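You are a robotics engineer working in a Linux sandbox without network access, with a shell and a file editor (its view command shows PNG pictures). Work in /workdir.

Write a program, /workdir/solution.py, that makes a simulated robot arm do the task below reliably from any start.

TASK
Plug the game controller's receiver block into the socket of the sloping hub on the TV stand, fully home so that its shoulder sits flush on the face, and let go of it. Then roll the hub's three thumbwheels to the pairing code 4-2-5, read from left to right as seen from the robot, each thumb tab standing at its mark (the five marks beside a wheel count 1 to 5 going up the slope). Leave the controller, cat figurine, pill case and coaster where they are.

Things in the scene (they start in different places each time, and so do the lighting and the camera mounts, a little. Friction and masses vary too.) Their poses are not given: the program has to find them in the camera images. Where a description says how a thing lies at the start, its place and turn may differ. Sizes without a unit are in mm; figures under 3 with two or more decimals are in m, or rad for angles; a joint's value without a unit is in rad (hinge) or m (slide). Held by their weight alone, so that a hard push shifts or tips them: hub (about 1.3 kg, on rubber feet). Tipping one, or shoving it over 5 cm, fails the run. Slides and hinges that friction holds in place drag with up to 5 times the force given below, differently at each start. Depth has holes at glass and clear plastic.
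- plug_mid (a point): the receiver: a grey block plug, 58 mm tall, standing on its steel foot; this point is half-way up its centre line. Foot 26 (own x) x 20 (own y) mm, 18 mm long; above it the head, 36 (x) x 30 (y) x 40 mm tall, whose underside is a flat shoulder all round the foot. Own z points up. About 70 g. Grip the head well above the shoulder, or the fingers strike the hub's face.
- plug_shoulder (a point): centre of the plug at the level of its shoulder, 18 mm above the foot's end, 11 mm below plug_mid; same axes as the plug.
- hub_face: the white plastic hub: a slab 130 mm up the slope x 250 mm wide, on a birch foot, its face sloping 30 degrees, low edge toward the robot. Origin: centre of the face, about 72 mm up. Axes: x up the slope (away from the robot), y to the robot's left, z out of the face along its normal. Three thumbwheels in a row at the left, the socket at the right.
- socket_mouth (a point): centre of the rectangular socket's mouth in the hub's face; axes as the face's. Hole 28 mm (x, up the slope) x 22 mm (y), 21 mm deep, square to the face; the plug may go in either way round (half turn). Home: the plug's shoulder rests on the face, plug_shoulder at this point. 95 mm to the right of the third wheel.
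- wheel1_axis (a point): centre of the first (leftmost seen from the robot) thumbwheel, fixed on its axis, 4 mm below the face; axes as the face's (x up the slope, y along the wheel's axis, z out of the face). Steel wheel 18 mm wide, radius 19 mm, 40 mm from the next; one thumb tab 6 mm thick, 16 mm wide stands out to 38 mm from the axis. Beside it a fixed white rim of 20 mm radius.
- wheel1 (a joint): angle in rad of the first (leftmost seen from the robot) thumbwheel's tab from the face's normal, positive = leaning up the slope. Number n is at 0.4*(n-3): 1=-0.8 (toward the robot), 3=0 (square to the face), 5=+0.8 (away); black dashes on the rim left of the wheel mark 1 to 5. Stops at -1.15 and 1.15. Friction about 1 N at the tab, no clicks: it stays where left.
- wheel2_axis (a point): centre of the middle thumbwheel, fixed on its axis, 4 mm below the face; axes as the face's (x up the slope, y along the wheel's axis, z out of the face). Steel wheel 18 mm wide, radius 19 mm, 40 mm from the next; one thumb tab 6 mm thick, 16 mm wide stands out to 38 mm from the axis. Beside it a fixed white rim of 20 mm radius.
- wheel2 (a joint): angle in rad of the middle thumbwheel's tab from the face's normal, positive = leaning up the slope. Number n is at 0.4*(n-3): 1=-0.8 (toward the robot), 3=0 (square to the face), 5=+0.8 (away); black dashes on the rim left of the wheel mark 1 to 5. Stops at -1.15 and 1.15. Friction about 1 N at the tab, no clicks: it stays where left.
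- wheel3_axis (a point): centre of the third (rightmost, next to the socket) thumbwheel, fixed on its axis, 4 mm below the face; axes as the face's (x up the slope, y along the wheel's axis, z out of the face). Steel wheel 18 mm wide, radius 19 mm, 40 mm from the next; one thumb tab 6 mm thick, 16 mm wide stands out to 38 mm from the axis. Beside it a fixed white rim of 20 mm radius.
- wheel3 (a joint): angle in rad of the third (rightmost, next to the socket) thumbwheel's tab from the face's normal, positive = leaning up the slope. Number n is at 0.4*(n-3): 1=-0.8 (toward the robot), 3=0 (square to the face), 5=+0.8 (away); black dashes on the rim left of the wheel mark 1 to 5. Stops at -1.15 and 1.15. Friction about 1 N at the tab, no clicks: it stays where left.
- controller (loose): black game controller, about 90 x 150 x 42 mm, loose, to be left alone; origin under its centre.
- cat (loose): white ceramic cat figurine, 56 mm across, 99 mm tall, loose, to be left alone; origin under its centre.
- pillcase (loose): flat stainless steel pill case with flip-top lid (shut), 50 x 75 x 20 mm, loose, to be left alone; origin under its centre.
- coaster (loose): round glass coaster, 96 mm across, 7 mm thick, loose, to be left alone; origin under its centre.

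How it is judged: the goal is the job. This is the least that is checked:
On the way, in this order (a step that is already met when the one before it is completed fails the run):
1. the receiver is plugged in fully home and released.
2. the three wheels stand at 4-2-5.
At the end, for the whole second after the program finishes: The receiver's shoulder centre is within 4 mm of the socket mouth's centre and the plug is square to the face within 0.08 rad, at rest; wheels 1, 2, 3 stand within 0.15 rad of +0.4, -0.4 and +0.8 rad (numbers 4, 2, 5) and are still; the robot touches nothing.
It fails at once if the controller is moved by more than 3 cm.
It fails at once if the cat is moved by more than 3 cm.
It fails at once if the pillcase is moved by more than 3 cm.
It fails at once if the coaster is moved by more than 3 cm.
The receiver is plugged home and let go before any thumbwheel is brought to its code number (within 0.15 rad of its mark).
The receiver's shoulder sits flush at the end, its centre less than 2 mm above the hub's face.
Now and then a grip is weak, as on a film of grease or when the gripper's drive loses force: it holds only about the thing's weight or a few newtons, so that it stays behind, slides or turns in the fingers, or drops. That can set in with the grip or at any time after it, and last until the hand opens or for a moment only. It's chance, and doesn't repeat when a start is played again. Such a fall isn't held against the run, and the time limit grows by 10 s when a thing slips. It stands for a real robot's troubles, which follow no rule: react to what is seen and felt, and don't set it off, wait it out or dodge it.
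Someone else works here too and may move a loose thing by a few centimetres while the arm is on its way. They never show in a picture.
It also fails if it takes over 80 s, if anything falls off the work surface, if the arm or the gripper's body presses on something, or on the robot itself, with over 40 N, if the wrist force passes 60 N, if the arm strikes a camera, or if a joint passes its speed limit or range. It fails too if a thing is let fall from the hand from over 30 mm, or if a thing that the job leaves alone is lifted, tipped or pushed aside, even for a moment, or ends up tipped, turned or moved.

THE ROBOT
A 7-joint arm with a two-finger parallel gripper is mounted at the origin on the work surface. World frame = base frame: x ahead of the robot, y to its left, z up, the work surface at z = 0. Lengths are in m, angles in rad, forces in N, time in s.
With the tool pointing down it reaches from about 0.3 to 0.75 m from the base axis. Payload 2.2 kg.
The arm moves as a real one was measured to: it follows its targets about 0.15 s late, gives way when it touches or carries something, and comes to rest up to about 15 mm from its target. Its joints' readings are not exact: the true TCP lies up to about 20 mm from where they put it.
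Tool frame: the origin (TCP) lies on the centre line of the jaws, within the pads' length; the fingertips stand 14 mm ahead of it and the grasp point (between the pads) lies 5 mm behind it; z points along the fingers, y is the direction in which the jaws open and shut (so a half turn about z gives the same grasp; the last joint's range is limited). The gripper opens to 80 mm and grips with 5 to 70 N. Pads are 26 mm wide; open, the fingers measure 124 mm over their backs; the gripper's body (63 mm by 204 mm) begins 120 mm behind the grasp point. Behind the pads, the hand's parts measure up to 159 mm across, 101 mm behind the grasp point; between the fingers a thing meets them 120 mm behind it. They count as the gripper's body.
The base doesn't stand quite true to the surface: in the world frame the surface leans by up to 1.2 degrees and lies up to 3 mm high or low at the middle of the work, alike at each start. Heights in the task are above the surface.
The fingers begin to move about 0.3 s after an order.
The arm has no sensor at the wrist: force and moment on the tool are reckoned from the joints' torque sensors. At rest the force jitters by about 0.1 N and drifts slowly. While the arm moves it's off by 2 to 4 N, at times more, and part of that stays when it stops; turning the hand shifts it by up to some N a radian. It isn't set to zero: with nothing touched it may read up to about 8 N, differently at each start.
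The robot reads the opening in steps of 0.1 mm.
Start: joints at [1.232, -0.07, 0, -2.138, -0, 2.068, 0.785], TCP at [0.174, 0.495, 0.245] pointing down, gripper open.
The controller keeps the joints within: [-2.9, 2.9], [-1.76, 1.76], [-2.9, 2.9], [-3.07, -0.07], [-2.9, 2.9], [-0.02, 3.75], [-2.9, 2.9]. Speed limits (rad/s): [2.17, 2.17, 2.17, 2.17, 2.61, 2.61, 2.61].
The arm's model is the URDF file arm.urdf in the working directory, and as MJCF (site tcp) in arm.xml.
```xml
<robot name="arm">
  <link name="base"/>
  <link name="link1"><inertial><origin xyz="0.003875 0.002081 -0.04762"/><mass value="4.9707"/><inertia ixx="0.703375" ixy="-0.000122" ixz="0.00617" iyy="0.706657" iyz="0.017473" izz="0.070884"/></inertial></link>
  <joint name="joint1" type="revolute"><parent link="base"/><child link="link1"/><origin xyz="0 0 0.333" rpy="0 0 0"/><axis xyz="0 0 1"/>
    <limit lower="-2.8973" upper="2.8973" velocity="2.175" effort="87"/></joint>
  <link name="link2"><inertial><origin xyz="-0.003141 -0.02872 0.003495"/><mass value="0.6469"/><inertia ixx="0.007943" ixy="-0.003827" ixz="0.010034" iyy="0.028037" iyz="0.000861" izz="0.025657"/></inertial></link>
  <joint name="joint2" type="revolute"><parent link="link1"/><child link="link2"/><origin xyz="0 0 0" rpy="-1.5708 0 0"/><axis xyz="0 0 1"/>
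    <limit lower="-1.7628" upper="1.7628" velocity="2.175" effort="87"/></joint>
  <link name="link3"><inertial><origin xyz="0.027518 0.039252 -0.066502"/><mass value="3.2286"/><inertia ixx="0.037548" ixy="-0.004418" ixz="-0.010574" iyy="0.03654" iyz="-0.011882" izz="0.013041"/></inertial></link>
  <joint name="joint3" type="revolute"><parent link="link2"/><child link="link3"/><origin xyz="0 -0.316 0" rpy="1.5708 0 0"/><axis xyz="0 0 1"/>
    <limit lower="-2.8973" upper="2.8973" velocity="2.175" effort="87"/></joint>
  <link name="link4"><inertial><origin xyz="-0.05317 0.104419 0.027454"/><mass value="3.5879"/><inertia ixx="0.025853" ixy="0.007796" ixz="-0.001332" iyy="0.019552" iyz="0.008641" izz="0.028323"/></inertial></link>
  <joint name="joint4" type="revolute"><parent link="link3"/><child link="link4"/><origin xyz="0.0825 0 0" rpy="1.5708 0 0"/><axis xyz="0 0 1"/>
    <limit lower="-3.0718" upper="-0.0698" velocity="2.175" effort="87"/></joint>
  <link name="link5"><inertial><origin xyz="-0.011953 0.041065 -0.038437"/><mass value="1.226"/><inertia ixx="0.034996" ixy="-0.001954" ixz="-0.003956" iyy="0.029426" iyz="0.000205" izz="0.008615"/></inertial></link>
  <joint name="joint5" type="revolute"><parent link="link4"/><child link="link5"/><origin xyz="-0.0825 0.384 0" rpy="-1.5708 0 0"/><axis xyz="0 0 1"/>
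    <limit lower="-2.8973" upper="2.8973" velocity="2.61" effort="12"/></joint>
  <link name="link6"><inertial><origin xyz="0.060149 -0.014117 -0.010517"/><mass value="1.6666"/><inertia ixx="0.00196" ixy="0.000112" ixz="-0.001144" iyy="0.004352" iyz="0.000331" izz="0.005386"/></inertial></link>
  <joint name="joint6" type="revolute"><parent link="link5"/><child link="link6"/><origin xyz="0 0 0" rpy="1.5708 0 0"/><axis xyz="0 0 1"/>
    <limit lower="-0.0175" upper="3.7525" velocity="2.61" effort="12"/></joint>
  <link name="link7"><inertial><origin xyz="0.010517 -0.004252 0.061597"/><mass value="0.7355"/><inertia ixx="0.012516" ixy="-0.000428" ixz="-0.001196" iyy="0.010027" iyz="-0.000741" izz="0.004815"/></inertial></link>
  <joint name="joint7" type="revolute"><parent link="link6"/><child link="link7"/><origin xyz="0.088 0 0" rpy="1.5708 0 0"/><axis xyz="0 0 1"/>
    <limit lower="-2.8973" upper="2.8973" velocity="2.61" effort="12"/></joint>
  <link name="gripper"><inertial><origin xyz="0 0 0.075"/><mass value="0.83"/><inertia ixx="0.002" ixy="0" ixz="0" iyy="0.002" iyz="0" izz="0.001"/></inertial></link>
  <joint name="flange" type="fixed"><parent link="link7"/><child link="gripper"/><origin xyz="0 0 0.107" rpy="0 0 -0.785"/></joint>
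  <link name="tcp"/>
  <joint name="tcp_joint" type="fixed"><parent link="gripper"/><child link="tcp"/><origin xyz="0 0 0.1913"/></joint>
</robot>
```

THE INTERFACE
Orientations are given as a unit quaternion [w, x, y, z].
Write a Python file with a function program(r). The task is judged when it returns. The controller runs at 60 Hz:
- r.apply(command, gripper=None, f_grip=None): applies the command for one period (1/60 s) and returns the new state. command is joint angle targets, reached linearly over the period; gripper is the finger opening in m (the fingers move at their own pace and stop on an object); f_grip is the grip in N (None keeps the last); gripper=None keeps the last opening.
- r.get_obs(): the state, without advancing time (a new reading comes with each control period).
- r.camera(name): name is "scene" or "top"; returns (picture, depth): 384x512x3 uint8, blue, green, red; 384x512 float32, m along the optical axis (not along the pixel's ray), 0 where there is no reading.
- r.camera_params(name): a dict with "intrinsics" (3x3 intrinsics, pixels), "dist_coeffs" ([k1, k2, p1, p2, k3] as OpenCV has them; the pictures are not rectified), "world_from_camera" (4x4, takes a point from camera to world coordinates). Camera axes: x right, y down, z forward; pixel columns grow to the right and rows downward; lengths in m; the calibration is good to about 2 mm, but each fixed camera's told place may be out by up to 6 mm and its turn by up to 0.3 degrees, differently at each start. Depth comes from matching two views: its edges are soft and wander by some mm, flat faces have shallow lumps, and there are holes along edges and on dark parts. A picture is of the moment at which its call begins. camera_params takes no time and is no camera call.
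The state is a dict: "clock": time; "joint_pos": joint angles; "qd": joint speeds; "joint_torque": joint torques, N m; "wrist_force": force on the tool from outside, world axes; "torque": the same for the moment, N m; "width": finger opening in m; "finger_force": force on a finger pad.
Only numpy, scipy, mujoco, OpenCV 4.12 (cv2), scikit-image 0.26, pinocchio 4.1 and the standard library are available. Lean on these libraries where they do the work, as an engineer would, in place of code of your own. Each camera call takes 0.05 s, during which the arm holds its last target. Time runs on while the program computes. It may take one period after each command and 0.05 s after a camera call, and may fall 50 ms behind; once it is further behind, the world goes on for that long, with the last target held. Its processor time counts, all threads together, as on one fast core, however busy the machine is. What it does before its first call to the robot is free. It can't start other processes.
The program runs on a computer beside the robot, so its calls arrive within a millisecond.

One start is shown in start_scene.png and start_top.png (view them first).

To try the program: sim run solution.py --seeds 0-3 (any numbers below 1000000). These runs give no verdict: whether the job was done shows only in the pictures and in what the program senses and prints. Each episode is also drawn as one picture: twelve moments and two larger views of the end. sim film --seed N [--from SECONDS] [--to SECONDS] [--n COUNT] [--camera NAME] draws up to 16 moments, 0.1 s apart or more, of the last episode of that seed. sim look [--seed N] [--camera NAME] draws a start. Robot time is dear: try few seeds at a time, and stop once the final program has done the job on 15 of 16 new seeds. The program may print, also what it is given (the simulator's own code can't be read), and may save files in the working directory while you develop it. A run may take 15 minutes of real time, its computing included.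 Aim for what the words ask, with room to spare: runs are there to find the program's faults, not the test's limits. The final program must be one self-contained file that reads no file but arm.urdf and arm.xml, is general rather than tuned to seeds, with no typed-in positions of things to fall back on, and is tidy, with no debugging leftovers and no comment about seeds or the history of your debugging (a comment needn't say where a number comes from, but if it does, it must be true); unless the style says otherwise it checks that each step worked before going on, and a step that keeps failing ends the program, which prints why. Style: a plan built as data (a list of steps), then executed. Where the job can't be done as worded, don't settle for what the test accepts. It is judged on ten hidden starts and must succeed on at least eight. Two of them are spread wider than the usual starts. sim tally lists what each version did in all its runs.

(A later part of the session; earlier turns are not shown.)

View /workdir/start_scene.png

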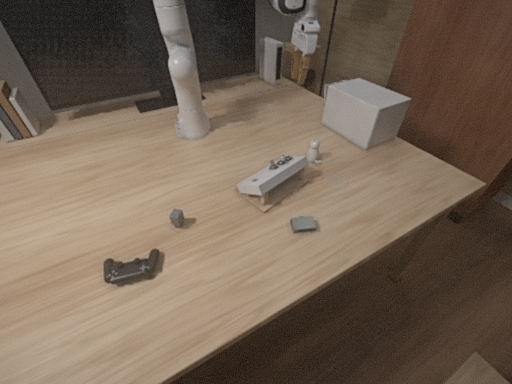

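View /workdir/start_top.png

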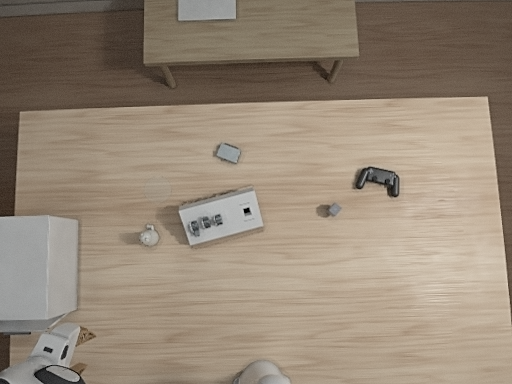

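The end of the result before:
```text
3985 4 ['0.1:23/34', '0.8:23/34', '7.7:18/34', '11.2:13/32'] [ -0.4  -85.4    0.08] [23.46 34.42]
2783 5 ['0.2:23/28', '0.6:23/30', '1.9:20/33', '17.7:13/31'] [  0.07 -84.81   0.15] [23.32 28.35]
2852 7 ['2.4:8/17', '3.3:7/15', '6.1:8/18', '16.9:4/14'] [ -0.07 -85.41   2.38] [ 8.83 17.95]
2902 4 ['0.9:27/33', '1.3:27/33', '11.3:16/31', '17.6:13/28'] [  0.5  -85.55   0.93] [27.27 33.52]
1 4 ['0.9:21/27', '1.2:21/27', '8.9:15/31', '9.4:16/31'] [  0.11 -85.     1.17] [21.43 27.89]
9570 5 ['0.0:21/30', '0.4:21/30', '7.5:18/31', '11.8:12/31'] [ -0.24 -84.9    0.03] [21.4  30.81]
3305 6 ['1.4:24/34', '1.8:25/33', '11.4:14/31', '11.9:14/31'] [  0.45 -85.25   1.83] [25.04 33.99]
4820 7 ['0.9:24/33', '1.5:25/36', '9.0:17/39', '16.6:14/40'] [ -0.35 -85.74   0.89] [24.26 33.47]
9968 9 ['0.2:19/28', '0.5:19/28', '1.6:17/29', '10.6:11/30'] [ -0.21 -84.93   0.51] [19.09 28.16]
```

```bash
cd /workdir && cat > /tmp/e.py <<'E'
import sys;sys.path.insert(0,'dev');from ed import *
between('''        if not stopped and self.holding():
            press.go_along()''','''    def release(self):''','''        sank = not stopped and self.holding()
        if sank:
            press.go_along()
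            stopped = press.run(13.0, gap + FOOT_LENGTH + 6 * MM)
        depth = press.travel - gap
        press.ease_off()
        bottomed = stopped and abs(depth - FOOT_LENGTH) < 4 * MM
        if sank and self.holding() and (bottomed or self.seen_in_socket()):
            return f"{depth / MM:.1f} mm deep after {searched:.1f} s of searching"
        arm.move(pose(hub[:3, 2] * (depth + 30 * MM)) @ arm.aim, speed=0.08)
        raise StepFailed("the plug did not go into the socket")

''')
rep('''    # -- handling the plug
''','''    def seen_in_socket(self):
        """Whether the held plug has gone down into the socket, and not just up between the fingers."""
        self.look(hub=True)
        held = self.belief.save()
        match = best_plug(self.belief, [in_socket(proud * MM) for proud in (0, 6, 12, 18)], 1.0, 4)
        sunk = share(match) > 0.4 and self.plug_offset()[0][2] < 9 * MM
        self.belief.restore(held)
        return sunk

    # -- handling the plug
''')
done()
E
python /tmp/e.py
cat > dev/s13.py <<'E'
from rp import *
import glob
for f in glob.glob('dev/rec/*.pkl'):
    k=f[8:-4]
    if k in('0',):continue
    L=load(k)
    for i,l in enumerate(L['looks']):
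        if 'after' not in l or l['after'][2]!='table' or l['state'][2] is not None:continue
        b=at(L,i,'after');P=b.frame('plug');cam=b.cameras['top'];cloud=b.cloud('top')
        colour=cv2.blur(cam.picture,(5,5));m=(np.hypot(cloud[...,0],cloud[...,1])<.8)&(abs(cloud[...,2])<.01)&(cloud[...,0]>.1);wood=np.median(colour[m],0)
        u,v=np.round(cam.project(carry(b.in_camera('top','plug',b.x),(0,0,.04 if P[2,2]>.9 else .02)))).astype(int);t=colour[v,u]/wood
        sp=list(plug_spots(b));q=share(b.fit({'plug':0})['plug'])
        print(k,i,P[:3,3],'tint',t,'b/r %.2f'%(t[0]/t[2]),'q %.2f'%q,[(s[0][0],round(np.linalg.norm(s[1]-P[:2,3])*1e3),round(s[2]*1e3)) for s in sp])
E
python dev/s13.py
```

```text
3985 1 [ 0.51 -0.36  0.02] tint [0.9  0.75 0.69] b/r 1.31 q 0.69 [('t', 3, 59)]
2783 1 [ 0.31 -0.3   0.02] tint [0.86 0.74 0.67] b/r 1.30 q 0.72 [('t', 2, 59)]
2852 1 [ 0.61 -0.18  0.02] tint [0.99 0.86 0.79] b/r 1.26 q 0.70 [('t', 147, 36), ('t', 133, 39), ('t', 6, 60)]
2852 3 [ 0.59 -0.17  0.02] tint [0.97 0.85 0.77] b/r 1.26 q 0.71 [('t', 161, 35), ('t', 191, 38), ('t', 148, 38), ('t', 114, 30), ('t', 2, 58)]
2902 1 [ 0.36 -0.27  0.02] tint [0.88 0.74 0.67] b/r 1.31 q 0.78 [('t', 3, 61)]
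1 1 [ 0.48 -0.34  0.02] tint [0.68 0.58 0.53] b/r 1.29 q 0.77 [('t', 5, 59)]
9570 1 [ 0.39 -0.38  0.02] tint [0.84 0.73 0.64] b/r 1.32 q 0.73 [('t', 279, 35), ('t', 3, 58)]
3305 1 [ 0.49 -0.18  0.02] tint [0.71 0.61 0.57] b/r 1.25 q 0.68 [('t', 266, 35), ('t', 5, 59)]
3305 3 [ 0.47 -0.19  0.02] tint [0.75 0.65 0.6 ] b/r 1.25 q 0.78 [('t', 2, 57)]
4820 1 [ 0.48 -0.4   0.02] tint [1.1  0.93 0.84] b/r 1.31 q 0.66 [('t', 4, 60)]
4820 3 [ 0.48 -0.39  0.02] tint [1.1  0.93 0.84] b/r 1.31 q 0.67 [('t', 5, 59)]
9968 1 [ 0.49 -0.3   0.02] tint [1.02 0.88 0.79] b/r 1.29 q 0.59 [('t', 199, 29), ('t', 4, 59)]
9968 4 [ 0.41 -0.04  0.02] tint [0.85 0.72 0.64] b/r 1.32 q 0.54 [('t', 18, 30)]
```

```bash
cd /workdir && cat > /tmp/e.py <<'E'
import sys;sys.path.insert(0,'dev');from ed import *
rep('''def plug_spots(belief):
    """Grey bumps of the plug's height on the table or the hub's face, as (support, place, height)."""''','''def plug_spots(belief, taken):
    """Grey bumps of the plug's height on the table or the hub's face, as (support, place, height).

    taken marks the top camera's pixels that show other things; without it, whatever is black is ruled out."""''')
rep('''    grey = (tint[..., 0] > 0.5) & (tint[..., 0] > 1.12 * tint[..., 2])
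    dark = ndimage.binary_dilation(ndimage.binary_opening(tint[..., 0] < 0.42) & ~over_hub, iterations=2)
''','''    grey = tint[..., 0] > 1.12 * tint[..., 2]
    if taken is None:
        taken = ndimage.binary_dilation(ndimage.binary_opening(tint[..., 0] < 0.42), iterations=2)
    taken = taken & ~over_hub
''')
rep("height[dark] = 0","height[taken] = 0")
rep("peaks & grey & ~dark &","peaks & grey & ~taken &")
rep("def find_plug(belief):","def find_plug(belief, taken=None):")
rep("sorted(plug_spots(belief),","sorted(plug_spots(belief, taken),")
rep("if find_plug(belief):","if find_plug(belief, self.taken):")
rep('''carry(to_plug, self.clutter)) < 0] = 0
''','''carry(to_plug, self.clutter)) < 0] = 0
                if self.taken is None:
                    height = self.clutter[..., 2]
                    self.taken = ndimage.binary_opening((height > 0.015) & (height < 0.135))
''')
rep('''        self.clutter = None
        self.lean''','''        self.clutter = None         # the top camera's points of what stands on the table
        self.taken = None           # its pixels that show things other than the plug
        self.lean''')
done()
E
python /tmp/e.py
sed -i 's/plug_spots(b)/plug_spots(b,None)/' dev/s13.py; python dev/s13.py
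(cat solution.py; echo "PLAN[4:4]=[Step('x1',Job.locate),Step('x2',Job.locate),Step('x3',Job.take,retry_from='x2'),Step('x4',Job.present,retry_from='x2')]"; cat dev/tail.py) > dev/rec_solution.py; sim run dev/rec_solution.py --seeds 102
```

```text
3985 1 [ 0.51 -0.36  0.02] tint [0.9  0.75 0.69] b/r 1.31 q 0.69 [('t', 118, 36), ('t', 3, 59)]
2783 1 [ 0.31 -0.3   0.02] tint [0.86 0.74 0.67] b/r 1.30 q 0.72 [('t', 2, 59)]
2852 1 [ 0.61 -0.18  0.02] tint [0.99 0.86 0.79] b/r 1.26 q 0.70 [('t', 147, 36), ('t', 170, 39), ('t', 133, 39), ('t', 6, 60)]
2852 3 [ 0.59 -0.17  0.02] tint [0.97 0.85 0.77] b/r 1.26 q 0.71 [('t', 161, 35), ('t', 191, 38), ('t', 148, 38), ('t', 114, 30), ('t', 2, 58)]
2902 1 [ 0.36 -0.27  0.02] tint [0.88 0.74 0.67] b/r 1.31 q 0.78 [('t', 3, 61)]
1 1 [ 0.48 -0.34  0.02] tint [0.68 0.58 0.53] b/r 1.29 q 0.77 [('t', 5, 59)]
9570 1 [ 0.39 -0.38  0.02] tint [0.84 0.73 0.64] b/r 1.32 q 0.73 [('t', 288, 35), ('t', 279, 35), ('t', 3, 58)]
3305 1 [ 0.49 -0.18  0.02] tint [0.71 0.61 0.57] b/r 1.25 q 0.68 [('t', 266, 35), ('t', 5, 59)]
3305 3 [ 0.47 -0.19  0.02] tint [0.75 0.65 0.6 ] b/r 1.25 q 0.78 [('t', 2, 57)]
4820 1 [ 0.48 -0.4   0.02] tint [1.1  0.93 0.84] b/r 1.31 q 0.66 [('t', 4, 60)]
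4820 3 [ 0.48 -0.39  0.02] tint [1.1  0.93 0.84] b/r 1.31 q 0.67 [('t', 5, 59)]
9968 1 [ 0.49 -0.3   0.02] tint [1.02 0.88 0.79] b/r 1.29 q 0.59 [('t', 196, 34), ('t', 199, 29), ('t', 4, 59)]
9968 4 [ 0.41 -0.04  0.02] tint [0.85 0.72 0.64] b/r 1.32 q 0.54 [('t', 440, 35), ('t', 18, 30)]
seed 102: ran (66.83 s, 1.67 s of it while the program computed)
  peaks (forces smoothed over 0.04 s; joint_speed as a share of its limit): {'wrist_N': 13.76, 'joint_speed': 0.64}; upsets: ['plug was moved 26 mm at 3.7 s']
  printed:
      0.7 s  survey: hub at [ 0.46  -0.021 -0.115], tabs at -0.02, +0.37, -0.78
      2.7 s  locate plug: on the table at [ 0.612 -0.18   0.018]
      5.0 s  take plug: failed: the plug has been moved
      7.7 s  locate plug: on the table at [ 0.586 -0.171  0.017]
     12.6 s  take plug: fingers at 27.9 mm
     15.5 s  present plug: it has slid -0, +1 mm and turned +0.04 rad in the fingers
     21.3 s  x1: put back on the table
     23.3 s  x2: on the table at [ 0.359 -0.219  0.018]
     27.9 s  x3: fingers at 28.0 mm
     30.0 s  x4: it has slid -1, -0 mm and turned +0.03 rad in the fingers
     35.8 s  insert plug: 16.3 mm deep after 1.6 s of searching
     37.4 s  release plug: done
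     38.8 s  seat plug: shoulder -0.2 mm off the face, tilt 0.014 rad
     43.8 s  gauge fingertips: the hand is -0.2 mm higher and -0.0 mm further uphill than it was seen
     51.3 s  roll wheel 3: the tab was felt at its mark
     57.4 s  roll wheel 2: the tab was felt at its mark
     63.3 s  roll wheel 1: the tab was felt at its mark
     65.4 s  inspect: tabs at +0.42, -0.25, +0.77
    The plug is home and the code is set.
    rec 2852
seed 102 drawn, picture: /workdir/pics/film_33_102.png
1 run
```

```bash
cd /workdir && python dev/s10.py 2852; python dev/s1.py 2852 | cut -c1-230; python dev/s3.py 2852 38.8 44 9;python dev/s3.py 2852 53 57.4 9; python dev/s9.py 2852 9968
```

View /workdir/dev/a.png

```text
2852 hub moved [ 0.51 -0.11  6.2 ] start [-0.02  0.37 -0.78] end err [ 0.04  0.16 -0.03]
   wheel 3 way 1.0 t 47.1 ff 1.0 first -0.72 far 0.82 release 0.79 read 0.77 rel mm 0.9
   wheel 2 way -1.0 t 53.8 ff 1.1 first 0.28 far -0.45 release -0.41 read -0.24 rel mm 1.0
   wheel 1 way 1.0 t 59.8 ff 1.1 first -0.11 far 0.42 release 0.40 read 0.44 rel mm 0.4
0 0.3 hand innov [0. 0. 0. 0. 0. 0.] hub [ 459.8   -21.37 -115.02] [('plug', [32.0, 57.0]), ('plug', [40.0, 60.0]), ('plug', [27.0, 59.0]), ('plug', [29.0, 56.0]), ('plug', [37.0, 59.0]), ('plug', [39.0, 57.0])]
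1 2.5 hand innov [ -7.52   0.68 -10.12 -17.82  17.73  22.01] hub [ 0.81  2.42 -1.11] [('plug', [32.0, 57.0]), ('plug', [41.0, 59.0]), ('plug', [29.0, 55.0]), ('plug', [29.0, 56.0]), ('plug', [35.0, 57.0]), ('plug', [39.0, 56.0])]
     plug table [ 612.03 -179.82   18.  ] [-0.71 -4.38 -0.    0.27  0.12  9.7 ]
2 5.0 hand innov [-0.06  4.79 -0.41  9.33  0.26  3.8 ] hub [-1.09 -0.23 -0.2 ] [('hand', [35.0, 46.0]), ('hand', [35.0, 48.0]), ('plug', [8.0, 27.0])]
3 7.4 hand innov [ 0.41 -1.81  0.43 -0.16  0.71  0.06] hub [-0.24  0.49  0.02] [('plug', [36.0, 57.0]), ('plug', [37.0, 55.0]), ('plug', [34.0, 58.0]), ('plug', [39.0, 59.0]), ('plug', [29.0, 55.0]), ('plug', [26.0, 52.0])]
     plug table [ 586.36 -171.23   17.98] [  0.17  -2.88  -0.02   0.25   0.06 -13.84]
4 9.9 hand innov [-0.94  1.64 -1.73  2.65 -0.14  1.  ] hub [ 0.23 -0.83  0.28] [('hand', [37.0, 46.0]), ('hand', [37.0, 45.0]), ('plug', [20.0, 30.0])]
     plug table [ 586.19 -171.09   17.99] [  0.    -2.74  -0.01   0.18  -0.07 -17.66]
5 15.4 hand innov [ 0.67 -0.35  0.74  0.61 -1.01  0.06] hub [-0.5  -0.39 -3.1 ] [('plug', [31.0, 44.0]), ('plug', [30.0, 43.0]), ('plug', [30.0, 43.0]), ('plug', [29.0, 43.0]), ('plug', [28.0, 42.0]), ('plug', [29.0, 43.0])]
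     plug hand [ 8.81 -0.03 26.34] [-0.77 -0.03 -3.83 -0.11 35.79  0.05]
6 23.2 hand innov [-0.39 -1.11 -0.55  0.48  0.42 -1.15] hub [ 0.05  0.01 -0.25] [('plug', [43.0, 61.0]), ('plug', [44.0, 60.0]), ('plug', [29.0, 60.0]), ('plug', [30.0, 60.0]), ('plug', [32.0, 55.0]), ('plug', [32.0, 56.0])]
     plug table [ 358.41 -219.28   18.01] [ -4.27  -4.67   0.01   0.09  -0.06 148.34]
7 25.2 hand innov [-0.63  0.6   0.34  1.05  0.33  0.78] hub [-0.11 -0.36  0.16] [('hand', [32.0, 40.0]), ('hand', [31.0, 40.0]), ('plug', [25.0, 34.0])]
     plug table [ 357.85 -219.4    18.01] [ -4.83  -4.78   0.01   0.14  -0.08 143.32]
8 29.9 hand innov [ 0.73  0.25  0.06 -0.01 -0.92  0.  ] hub [-0.12  0.09 -2.85] [('plug', [30.0, 44.0]), ('plug', [28.0, 40.0]), ('plug', [29.0, 42.0]), ('plug', [29.0, 41.0]), ('plug', [28.0, 41.0]), ('plug', [28.0, 41.0])]
     plug hand [ 7.87 -0.   25.29] [-0.96 -0.   -0.6  -0.21 28.83 -0.  ]
9 31.4 hand innov [ 0.59 -0.42  0.19 -0.13 -0.78 -0.03] hub [-0.14 -0.18 -2.44] [('hub', [104.0, 181.0]), ('hand', [44.0, 63.0]), ('hand', [44.0, 63.0]), ('plug', [21.0, 36.0])]
     plug hand [ 8.53 -0.01 24.33] [-0.29 -0.01 -1.56 -0.37 44.9  -0.08]
10 38.8 hand innov [-0.08  0.09  0.19 -0.26 -0.48  0.36] hub [-0.39  0.02 -4.15] [('hand', [33.0, 46.0]), ('hand', [33.0, 46.0]), ('plug', [29.0, 49.0]), ('plug', [29.0, 49.0]), ('plug', [28.0, 49.0]), ('plug', [29.0, 49.0])]
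     plug hub [  0.08 -84.65  -0.17] [  0.08   0.35  -0.17   4.65 -13.   -15.93]
11 65.3 hand innov [0. 0. 0. 0. 0. 0.] hub [0. 0. 0.] [('hub', [106.0, 185.0])]
     plug hub [  0.08 -84.65  -0.17] [  0.08   0.35  -0.17   4.66 -12.99 -15.93]
38.88   [ -0.1 -85.4  85.3] err [-0.9 -0.3  0.5 -1.3  1.4 -0.9] F [ 0.8 -1.5 -1.9] w 0.5 0.0
39.02   [  0.1 -85.3  85.4] err [-0.7 -0.3  0.5 -1.2  1.1 -0.7] F [ 1.1 -2.2 -1.8] w 0.5 0.0
39.17   [  3.4 -80.5  84.2] err [ 0.8  2.7  0.1  2.2  0.6 10. ] F [ 1.7 -2.3 -0.2] w 0.5 0.0
39.33   [ 10.4 -72.   80.5] err [ 0.4  3.4 -0.4  4.6  1.6  8.9] F [ 0.1 -1.  -0.3] w 0.5 0.0
39.48   [ 25.2 -60.7  75.4] err [ 2.1  0.6  0.2  4.2 -2.5  1.4] F [ 0.6 -1.6 -1.1] w 0.5 0.0
39.62   [ 37.5 -45.   67.1] err [ 0.1  0.3 -0.3  2.7 -0.5 -1.4] F [ 1.8 -1.3  1.2] w 0.5 0.0
39.77   [ 43.6 -33.1  52.6] err [-3.4  1.4 -1.7  2.   2.7 -1. ] F [ 1.5 -0.6 -0.1] w 0.5 0.0
39.92   [ 50.3 -30.   37.8] err [-0.2  0.2 -0.5  1.1 -1.3 -0.8] F [ 1.8 -1.2 -0.6] w 0.5 0.0
40.08   [ 51.7 -30.2  27.6] err [ 1.3 -0.2  0.4  0.8 -1.9 -0.9] F [ 1.3 -1.6 -0.7] w 0.5 0.0
40.23   [ 50.3 -30.2  24.4] err [-0.1 -0.2 -0.2  0.7  0.1 -1. ] F [ 2.2  0.2 -0.1] w 0.5 0.0
40.38 S [ 50.9 -30.2  24.4] err [ 0.5 -0.2 -0.1  0.7 -0.8 -1. ] F [2.5 0.6 0.4] w 0.5 0.0
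40.52 S [ 50.1 -30.2  23.5] err [-0.3 -0.2  0.1  0.7  0.6 -0.9] F [ 1.5  1.1 -0.1] w 0.5 0.0
40.67 S [ 49.9 -30.2  21.3] err [-0.5 -0.2  0.2  0.7  0.2 -0.9] F [ 2.8 -0.2 -0.5] w 0.5 0.0
40.83 S [ 50.3 -30.2  18.7] err [-0.1 -0.2  0.2  0.6 -0.2 -1. ] F [ 1.1 -0.2  0.2] w 0.5 0.0
40.98   [ 50.5 -30.2  16.4] err [ 0.1 -0.2  0.7  0.5  0.3 -1. ] F [ 2.  -1.4  2.9] w 0.5 1.9
41.12   [ 52.  -30.2  17.4] err [ 1.7 -0.2  1.2  0.5 -3.3 -0.3] F [ 0.5 -0.7  0. ] w 0.5 0.3
41.27   [ 56.5 -28.6  20.8] err [  4.7   0.3  -0.2  -0.8 -12.2   2.7] F [ 0.9 -1.7 -2.1] w 0.5 0.0
41.42   [ 61.8 -22.8  24.7] err [ 2.8  0.5 -1.5 -0.9 -7.   2.2] F [-0.1 -2.5 -2.1] w 0.5 0.0
41.58   [ 73.3 -13.   28.4] err [ 0.5 -0.6 -0.9 -1.  -1.   0.7] F [ 1.  -2.1 -1.4] w 0.5 0.0
41.73   [87.4  2.6 27. ] err [ 0.2 -0.4  0.6 -0.5 -2.2 -0.4] F [ 1.5 -2.4 -0.9] w 0.5 0.0
41.88   [91.8 20.1 19.7] err [-2.1 -0.2  0.3 -0.4  2.3 -0.6] F [ 2.9 -1.7 -0.6] w 0.5 0.0
42.02   [88.4 35.7 10.1] err [-4.4 -0.9 -0.6 -1.9  9.9 -0.5] F [ 0.7 -2.   0. ] w 0.5 0.0
42.17   [89.3 46.5  4.8] err [-0.6 -0.2 -0.  -1.   3.9 -0.5] F [ 1.8 -2.4 -1.1] w 0.5 0.0
42.33   [88.7 50.2  3.4] err [-0.2  0.3  0.5 -0.4  3.1  0. ] F [ 2.9 -1.4 -2.1] w 0.5 0.0
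42.48 S [89.  49.2  3.3] err [ 0.  -0.8  0.4 -1.3  2.6 -1.5] F [ 1.5 -1.4 -1.8] w 0.5 0.0
42.62 S [88.5 49.2  2.8] err [ 0.5 -0.8 -0.1 -0.8  0.3 -1.7] F [ 0.8 -2.1 -1.4] w 0.5 0.0
42.77 S [85.8 51.4  2.1] err [ 0.1  1.4 -0.8  1.2  0.5  1.8] F [ 0.7 -2.1 -1.4] w 0.5 0.0
42.92 S [83.4 51.2  1.8] err [ 0.3  1.2 -1.   1.   0.8  1.6] F [ 3.8 -1.4 -1.4] w 0.5 0.0
43.08   [81.5 50.9  2.4] err [ 1.1  0.9 -0.5  1.1 -1.5  0.8] F [ 3.7  0.7 -2.3] w 0.5 0.5
43.23   [82.8 50.   2.9] err [ 2.7 -0.   0.   0.5 -4.5 -1.3] F [ 1.6 -0.1 -2. ] w 0.5 0.0
43.38   [89.  48.3  7. ] err [  4.3  -1.7   0.2  -0.8 -11.7  -5.4] F [ 1.1 -1.5 -3.2] w 0.5 0.0
43.52   [93.6 49.5 27. ] err [ 3.7 -0.6  0.6 -1.1 -9.6 -1.2] F [ 2.2 -1.  -3.5] w 0.5 0.0
43.67   [91.5 50.1 50.1] err [ 1.3  0.1 -0.2 -1.8 -0.8  3.7] F [ 1.7 -0.6 -1.8] w 0.5 0.0
43.83   [89.  49.2 58.4] err [-0.9 -0.8 -0.3 -2.3  1.1  2.2] F [ 2.6 -0.9 -2.2] w 0.5 0.0
43.98   [89.1 49.  58.9] err [-0.8 -1.   0.1 -2.1  0.3  1. ] F [ 3.5 -1.1 -3. ] w 0.5 0.0
53.12   [42.4 50.  30. ] err [-0.2 -0.  -0.2  0.   1.2 -0.6] F [ 2.2  1.2 -1. ] w 0.5 0.0
53.27   [42.5 50.  29.9] err [ 0.1  0.  -0.2  0.2  0.5 -0.7] F [ 2.8  1.2 -0.1] w 0.5 0.0
53.42   [41.2 49.8 30. ] err [ 0.7 -0.2 -0.2 -0.1 -1.3  1. ] F [3.4 0.3 0.8] w 0.5 0.0
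53.58   [36.6 50.4 30.6] err [ 0.2  0.4 -0.   0.  -0.8  1.3] F [ 3.8 -1.7 -1.8] w 0.5 0.0
53.73   [30.9 50.5 31.8] err [-0.   0.5  0.   0.2 -0.4  1.2] F [ 1.8 -0.1 -1. ] w 0.5 0.0
53.88   [27.5 50.2 33.1] err [ 2.3  0.2 -0.1  1.  -6.   0.3] F [ 4.2 -2.1 -3.9] w 0.5 1.0
54.02   [23.9 50.3 33.7] err [ 4.5  0.3 -0.1  1.5 -9.6 -0.1] F [ 5.1 -1.6 -1.1] w 0.5 1.3
54.17   [17.7 50.2 34.1] err [ 3.   0.2  0.8  0.7 -5.8 -0.2] F [ 6.2 -1.1  0.2] w 0.5 1.4
54.33   [12.7 49.7 33.5] err [ 0.7 -0.3  0.9  0.1 -1.7 -0.7] F [ 5.7 -0.1 -0.6] w 0.5 1.3
54.48   [11.3 49.6 33.2] err [ 0.  -0.4  0.8 -0.1 -0.3 -0.6] F [ 6.   1.6 -0. ] w 0.5 1.2
54.62   [11.3 49.6 33.2] err [ 0.  -0.4  0.8 -0.1 -0.3 -0.5] F [ 5.9  1.6 -0.5] w 0.5 1.2
54.77   [11.2 49.6 33.2] err [ 0.3 -0.4  0.7  0.1 -0.8 -0.5] F [ 5.9  1.1 -0.1] w 0.5 1.2
54.92   [ 9.8 49.9 32.8] err [ 0.2 -0.1  0.2  0.4 -0.8 -0.4] F [ 5.6 -0.7  0.8] w 0.5 1.3
55.08   [ 7.8 49.9 32.4] err [-0.2 -0.1 -0.4 -0.1  0.5 -0.6] F [ 3.7 -0.7 -0.8] w 0.5 1.3
55.23   [ 7.  49.8 32.4] err [ 0.1 -0.2 -0.6 -0.   0.7 -0.5] F [ 3.1 -0.9 -0.4] w 0.5 1.2
55.38   [ 7.2 49.8 32.6] err [ 0.5 -0.2 -0.5  0.1  0.2 -0.5] F [ 3.2 -1.5 -1. ] w 0.5 0.9
55.52   [ 7.2 49.8 32.6] err [ 0.5 -0.2 -0.5  0.   0.2 -0.6] F [ 3.6 -1.1 -1. ] w 0.5 0.9
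55.67   [ 7.2 49.8 32.6] err [ 0.5 -0.2 -0.5  0.1  0.2 -0.5] F [ 3.6 -1.2 -1.1] w 0.5 0.9
55.83   [ 7.2 49.8 32.5] err [ 0.5 -0.2 -0.5  0.1  0.2 -0.5] F [ 3.7 -1.1 -1. ] w 0.5 0.9
55.98   [ 7.2 49.8 32.6] err [ 0.5 -0.2 -0.5  0.1  0.2 -0.5] F [ 3.8 -1.2 -1. ] w 0.5 0.9
56.12   [ 7.2 49.8 32.6] err [ 0.5 -0.2 -0.5  0.1  0.2 -0.4] F [ 3.8 -1.3 -1. ] w 0.5 0.8
56.27   [ 7.2 49.8 32.6] err [ 0.5 -0.2 -0.4  0.2  0.2 -0.4] F [ 3.9 -1.6 -0.9] w 0.5 0.8
56.42   [ 7.7 49.9 33. ] err [ 1.  -0.1 -0.1  0.4 -1.1 -0.5] F [ 1.8 -0.2 -1.6] w 0.5 0.3
56.58   [12.1 50.  34.3] err [ 4.   0.   0.7  1.2 -8.5 -2.3] F [ 0.3 -0.5 -1.6] w 0.5 0.0
56.73   [15.8 48.9 35.5] err [ 3.  -1.1 -0.2 -0.4 -9.8 -5.8] F [ 0.5 -0.4 -2.3] w 0.5 0.0
56.88   [14.4 49.4 35.7] err [ 0.8 -0.6 -0.3 -0.9 -5.1 -3.3] F [ 0.8 -0.7 -1.9] w 0.5 0.0
57.02   [15.4 50.  36.8] err [ 1.4 -0.   0.  -0.7 -5.  -2.1] F [ 1.6 -1.1 -2.5] w 0.5 0.0
57.17   [19.9 49.9 46.3] err [ 2.3 -0.1  0.  -2.2 -5.  -0.4] F [ 1.2 -0.4 -3. ] w 0.5 0.0
57.33   [22.8 49.6 60. ] err [ 0.3 -0.4 -0.6 -3.5 -0.   1.5] F [ 2.4 -0.3 -1.5] w 0.5 0.0
```

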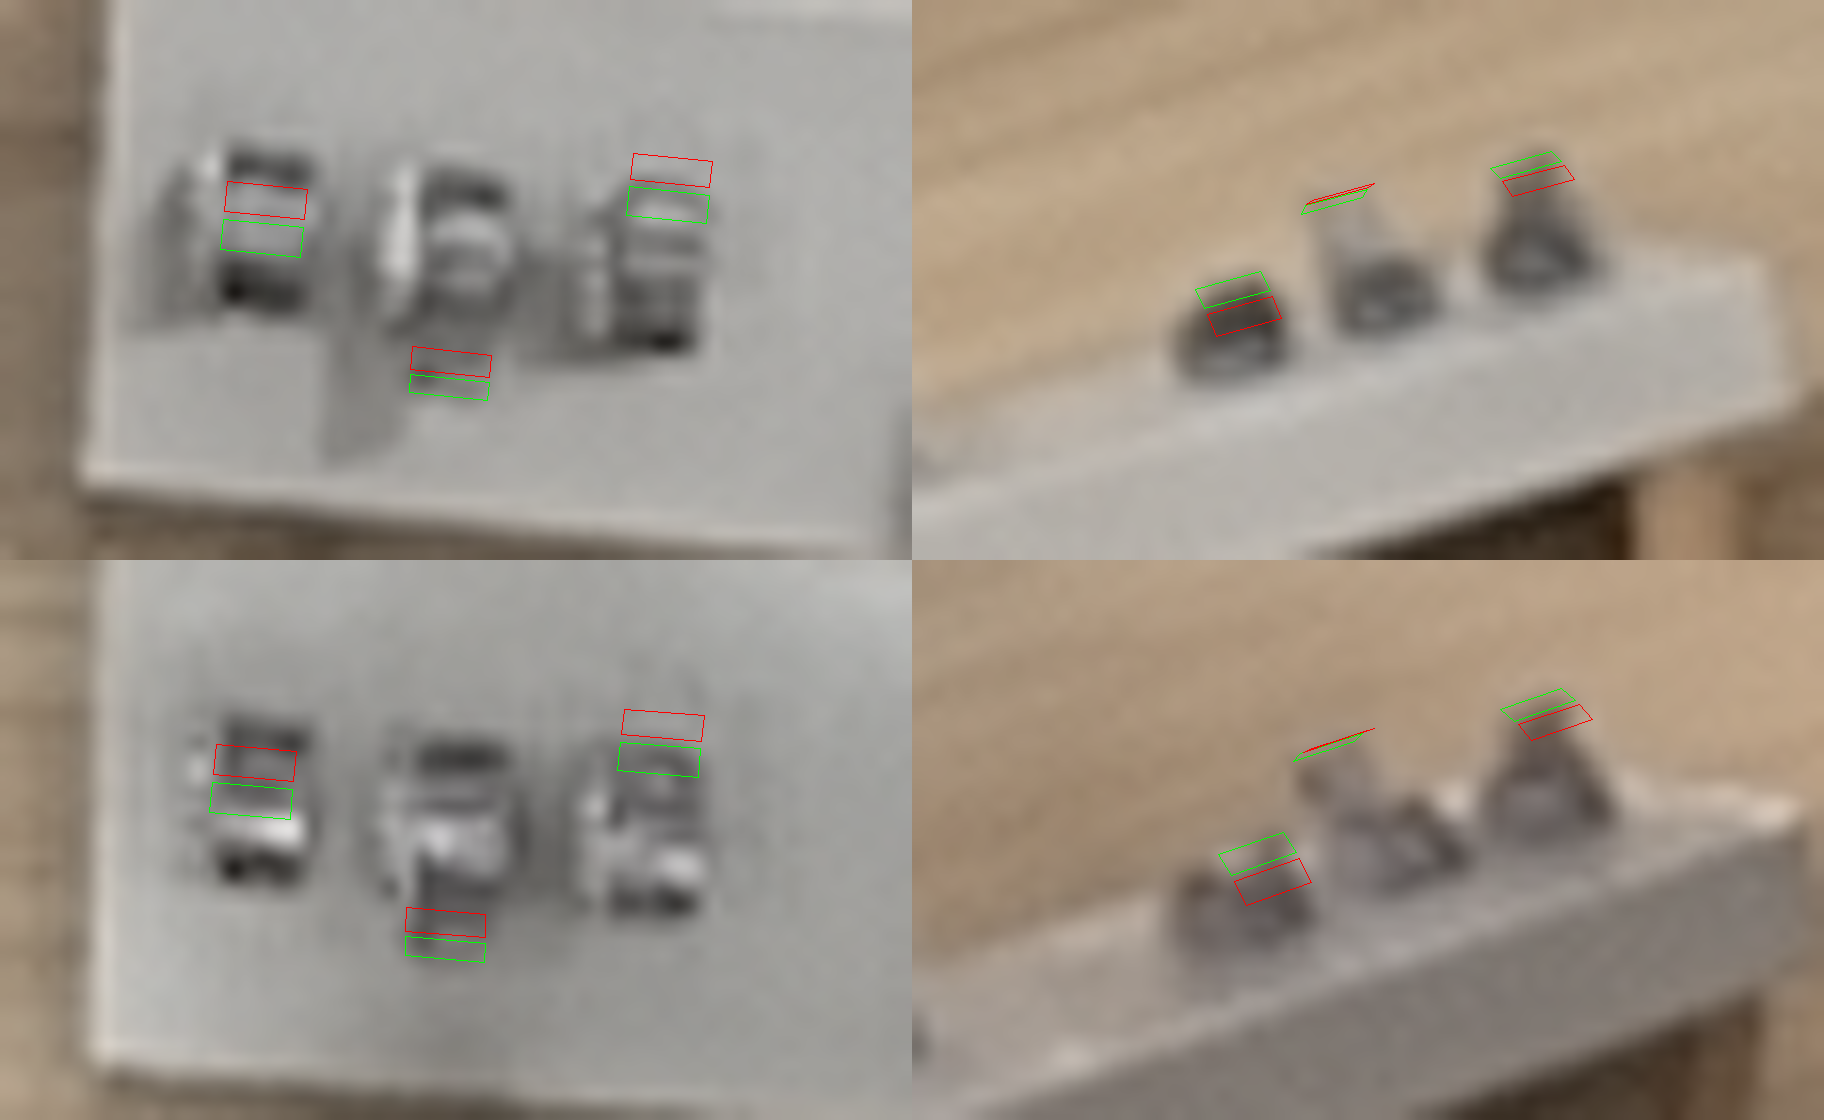

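```bash
cd /workdir && cat > /tmp/e.py <<'E'
import sys;sys.path.insert(0,'dev');from ed import *
rep('''per newton of finger force
''','''per newton of finger force
    CORNER_GIVE = 0.11          # and further, per square radian of its slant against their corner
''')
rep('''            arm.move(touching(goal + way * give)''','''            give += self.CORNER_GIVE * max(way * (goal - self.lean), 0) ** 2
            arm.move(touching(goal + way * give)''')
done()
E
python /tmp/e.py; awk 'length>120{print FILENAME": "FNR": "length}' solution.py; sim run solution.py --seeds 104-107
```

```text
seed 104: ran (46.56 s, 1.12 s of it while the program computed)
  peaks (forces smoothed over 0.04 s; joint_speed as a share of its limit): {'wrist_N': 12.16, 'joint_speed': 0.51}
  printed:
      0.8 s  survey: hub at [ 0.621  0.072 -0.224], tabs at -0.36, +0.72, -0.86
      3.1 s  locate plug: on the table at [ 0.525 -0.3    0.015]
      8.0 s  take plug: fingers at 28.0 mm
     10.8 s  present plug: it has slid -0, -1 mm and turned +0.02 rad in the fingers
     15.1 s  insert plug: 16.2 mm deep after 0.0 s of searching
     16.6 s  release plug: done
     18.1 s  seat plug: shoulder +0.9 mm off the face, tilt 0.014 rad
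     23.5 s  gauge fingertips: the hand is -0.5 mm higher and +1.5 mm further uphill than it was seen
     31.1 s  roll wheel 3: the tab was felt at its mark
     38.3 s  roll wheel 2: the tab was felt at its mark
     43.7 s  roll wheel 1: the tab was felt at its mark
     45.3 s  inspect: tabs at +0.44, -0.41, +0.79
    The plug is home and the code is set.
seed 105: ran (50.98 s, 1.15 s of it while the program computed)
  peaks (forces smoothed over 0.04 s; joint_speed as a share of its limit): {'wrist_N': 11.2, 'joint_speed': 0.58}; upsets: ['plug was moved 29 mm at 3.8 s']
  printed:
      0.7 s  survey: hub at [ 0.596  0.164 -0.   ], tabs at -0.47, +0.25, -0.25
      2.9 s  locate plug: on the table at [ 0.51  -0.29   0.018]
      5.0 s  take plug: failed: the plug has been moved
      7.0 s  locate plug: on the table at [ 0.532 -0.272  0.018]
     11.8 s  take plug: fingers at 27.9 mm
     14.8 s  present plug: it has slid -0, +2 mm and turned +0.00 rad in the fingers
     21.8 s  insert plug: 18.9 mm deep after 2.7 s of searching
     23.4 s  release plug: done
     24.8 s  seat plug: shoulder +0.2 mm off the face, tilt 0.036 rad
     30.4 s  gauge fingertips: the hand is +0.4 mm higher and +6.9 mm further uphill than it was seen
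     36.6 s  roll wheel 3: the tab was felt at its mark
     42.5 s  roll wheel 2: the tab was felt at its mark
     48.0 s  roll wheel 1: the tab was felt at its mark
     49.7 s  inspect: tabs at +0.23, -0.50, +0.75
    The plug is home and the code is set.
seed 106: ran (46.19 s, 1.02 s of it while the program computed)
  peaks (forces smoothed over 0.04 s; joint_speed as a share of its limit): {'wrist_N': 11.64, 'joint_speed': 0.73}
  printed:
      0.7 s  survey: hub at [ 0.683  0.067 -0.023], tabs at -0.68, +0.10, -0.16
      3.1 s  locate plug: on the table at [ 0.455 -0.369  0.017]
      9.3 s  take plug: fingers at 29.1 mm
     12.8 s  present plug: it has slid +2, -0 mm and turned +0.01 rad in the fingers
     17.2 s  insert plug: 20.6 mm deep after 0.0 s of searching
     18.8 s  release plug: done
     20.2 s  seat plug: shoulder +0.5 mm off the face, tilt 0.013 rad
     25.8 s  gauge fingertips: the hand is +0.1 mm higher and +3.9 mm further uphill than it was seen
     31.7 s  roll wheel 3: the tab was felt at its mark
     37.7 s  roll wheel 2: the tab was felt at its mark
     43.4 s  roll wheel 1: the tab was felt at its mark
     44.9 s  inspect: tabs at +0.34, -0.44, +0.76
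    The plug is home and the code is set.
seed 107: ran (45.83 s, 1.02 s of it while the program computed)
  peaks (forces smoothed over 0.04 s; joint_speed as a share of its limit): {'wrist_N': 11.33, 'joint_speed': 0.61}
  printed:
      0.7 s  survey: hub at [0.523 0.067 0.139], tabs at -0.78, +0.68, -0.70
      3.1 s  locate plug: on the table at [ 0.464 -0.418  0.018]
      7.9 s  take plug: fingers at 27.9 mm
     11.0 s  present plug: it has slid -2, +2 mm and turned -0.00 rad in the fingers
     15.2 s  insert plug: 15.9 mm deep after 0.0 s of searching
     16.7 s  release plug: done
     18.2 s  seat plug: shoulder +0.6 mm off the face, tilt 0.027 rad
     23.4 s  gauge fingertips: the hand is -1.3 mm higher and +2.0 mm further uphill than it was seen
     30.3 s  roll wheel 3: the tab was felt at its mark
     36.4 s  roll wheel 2: the tab was felt at its mark
     42.4 s  roll wheel 1: the tab was felt at its mark
     44.5 s  inspect: tabs at +0.23, -0.47, +0.68
    The plug is home and the code is set.
seed 104 drawn, picture: /workdir/pics/film_37_104.png
seed 105 drawn, picture: /workdir/pics/film_37_105.png
seed 106 drawn, picture: /workdir/pics/film_37_106.png
seed 107 drawn, picture: /workdir/pics/film_37_107.png
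4 run
```

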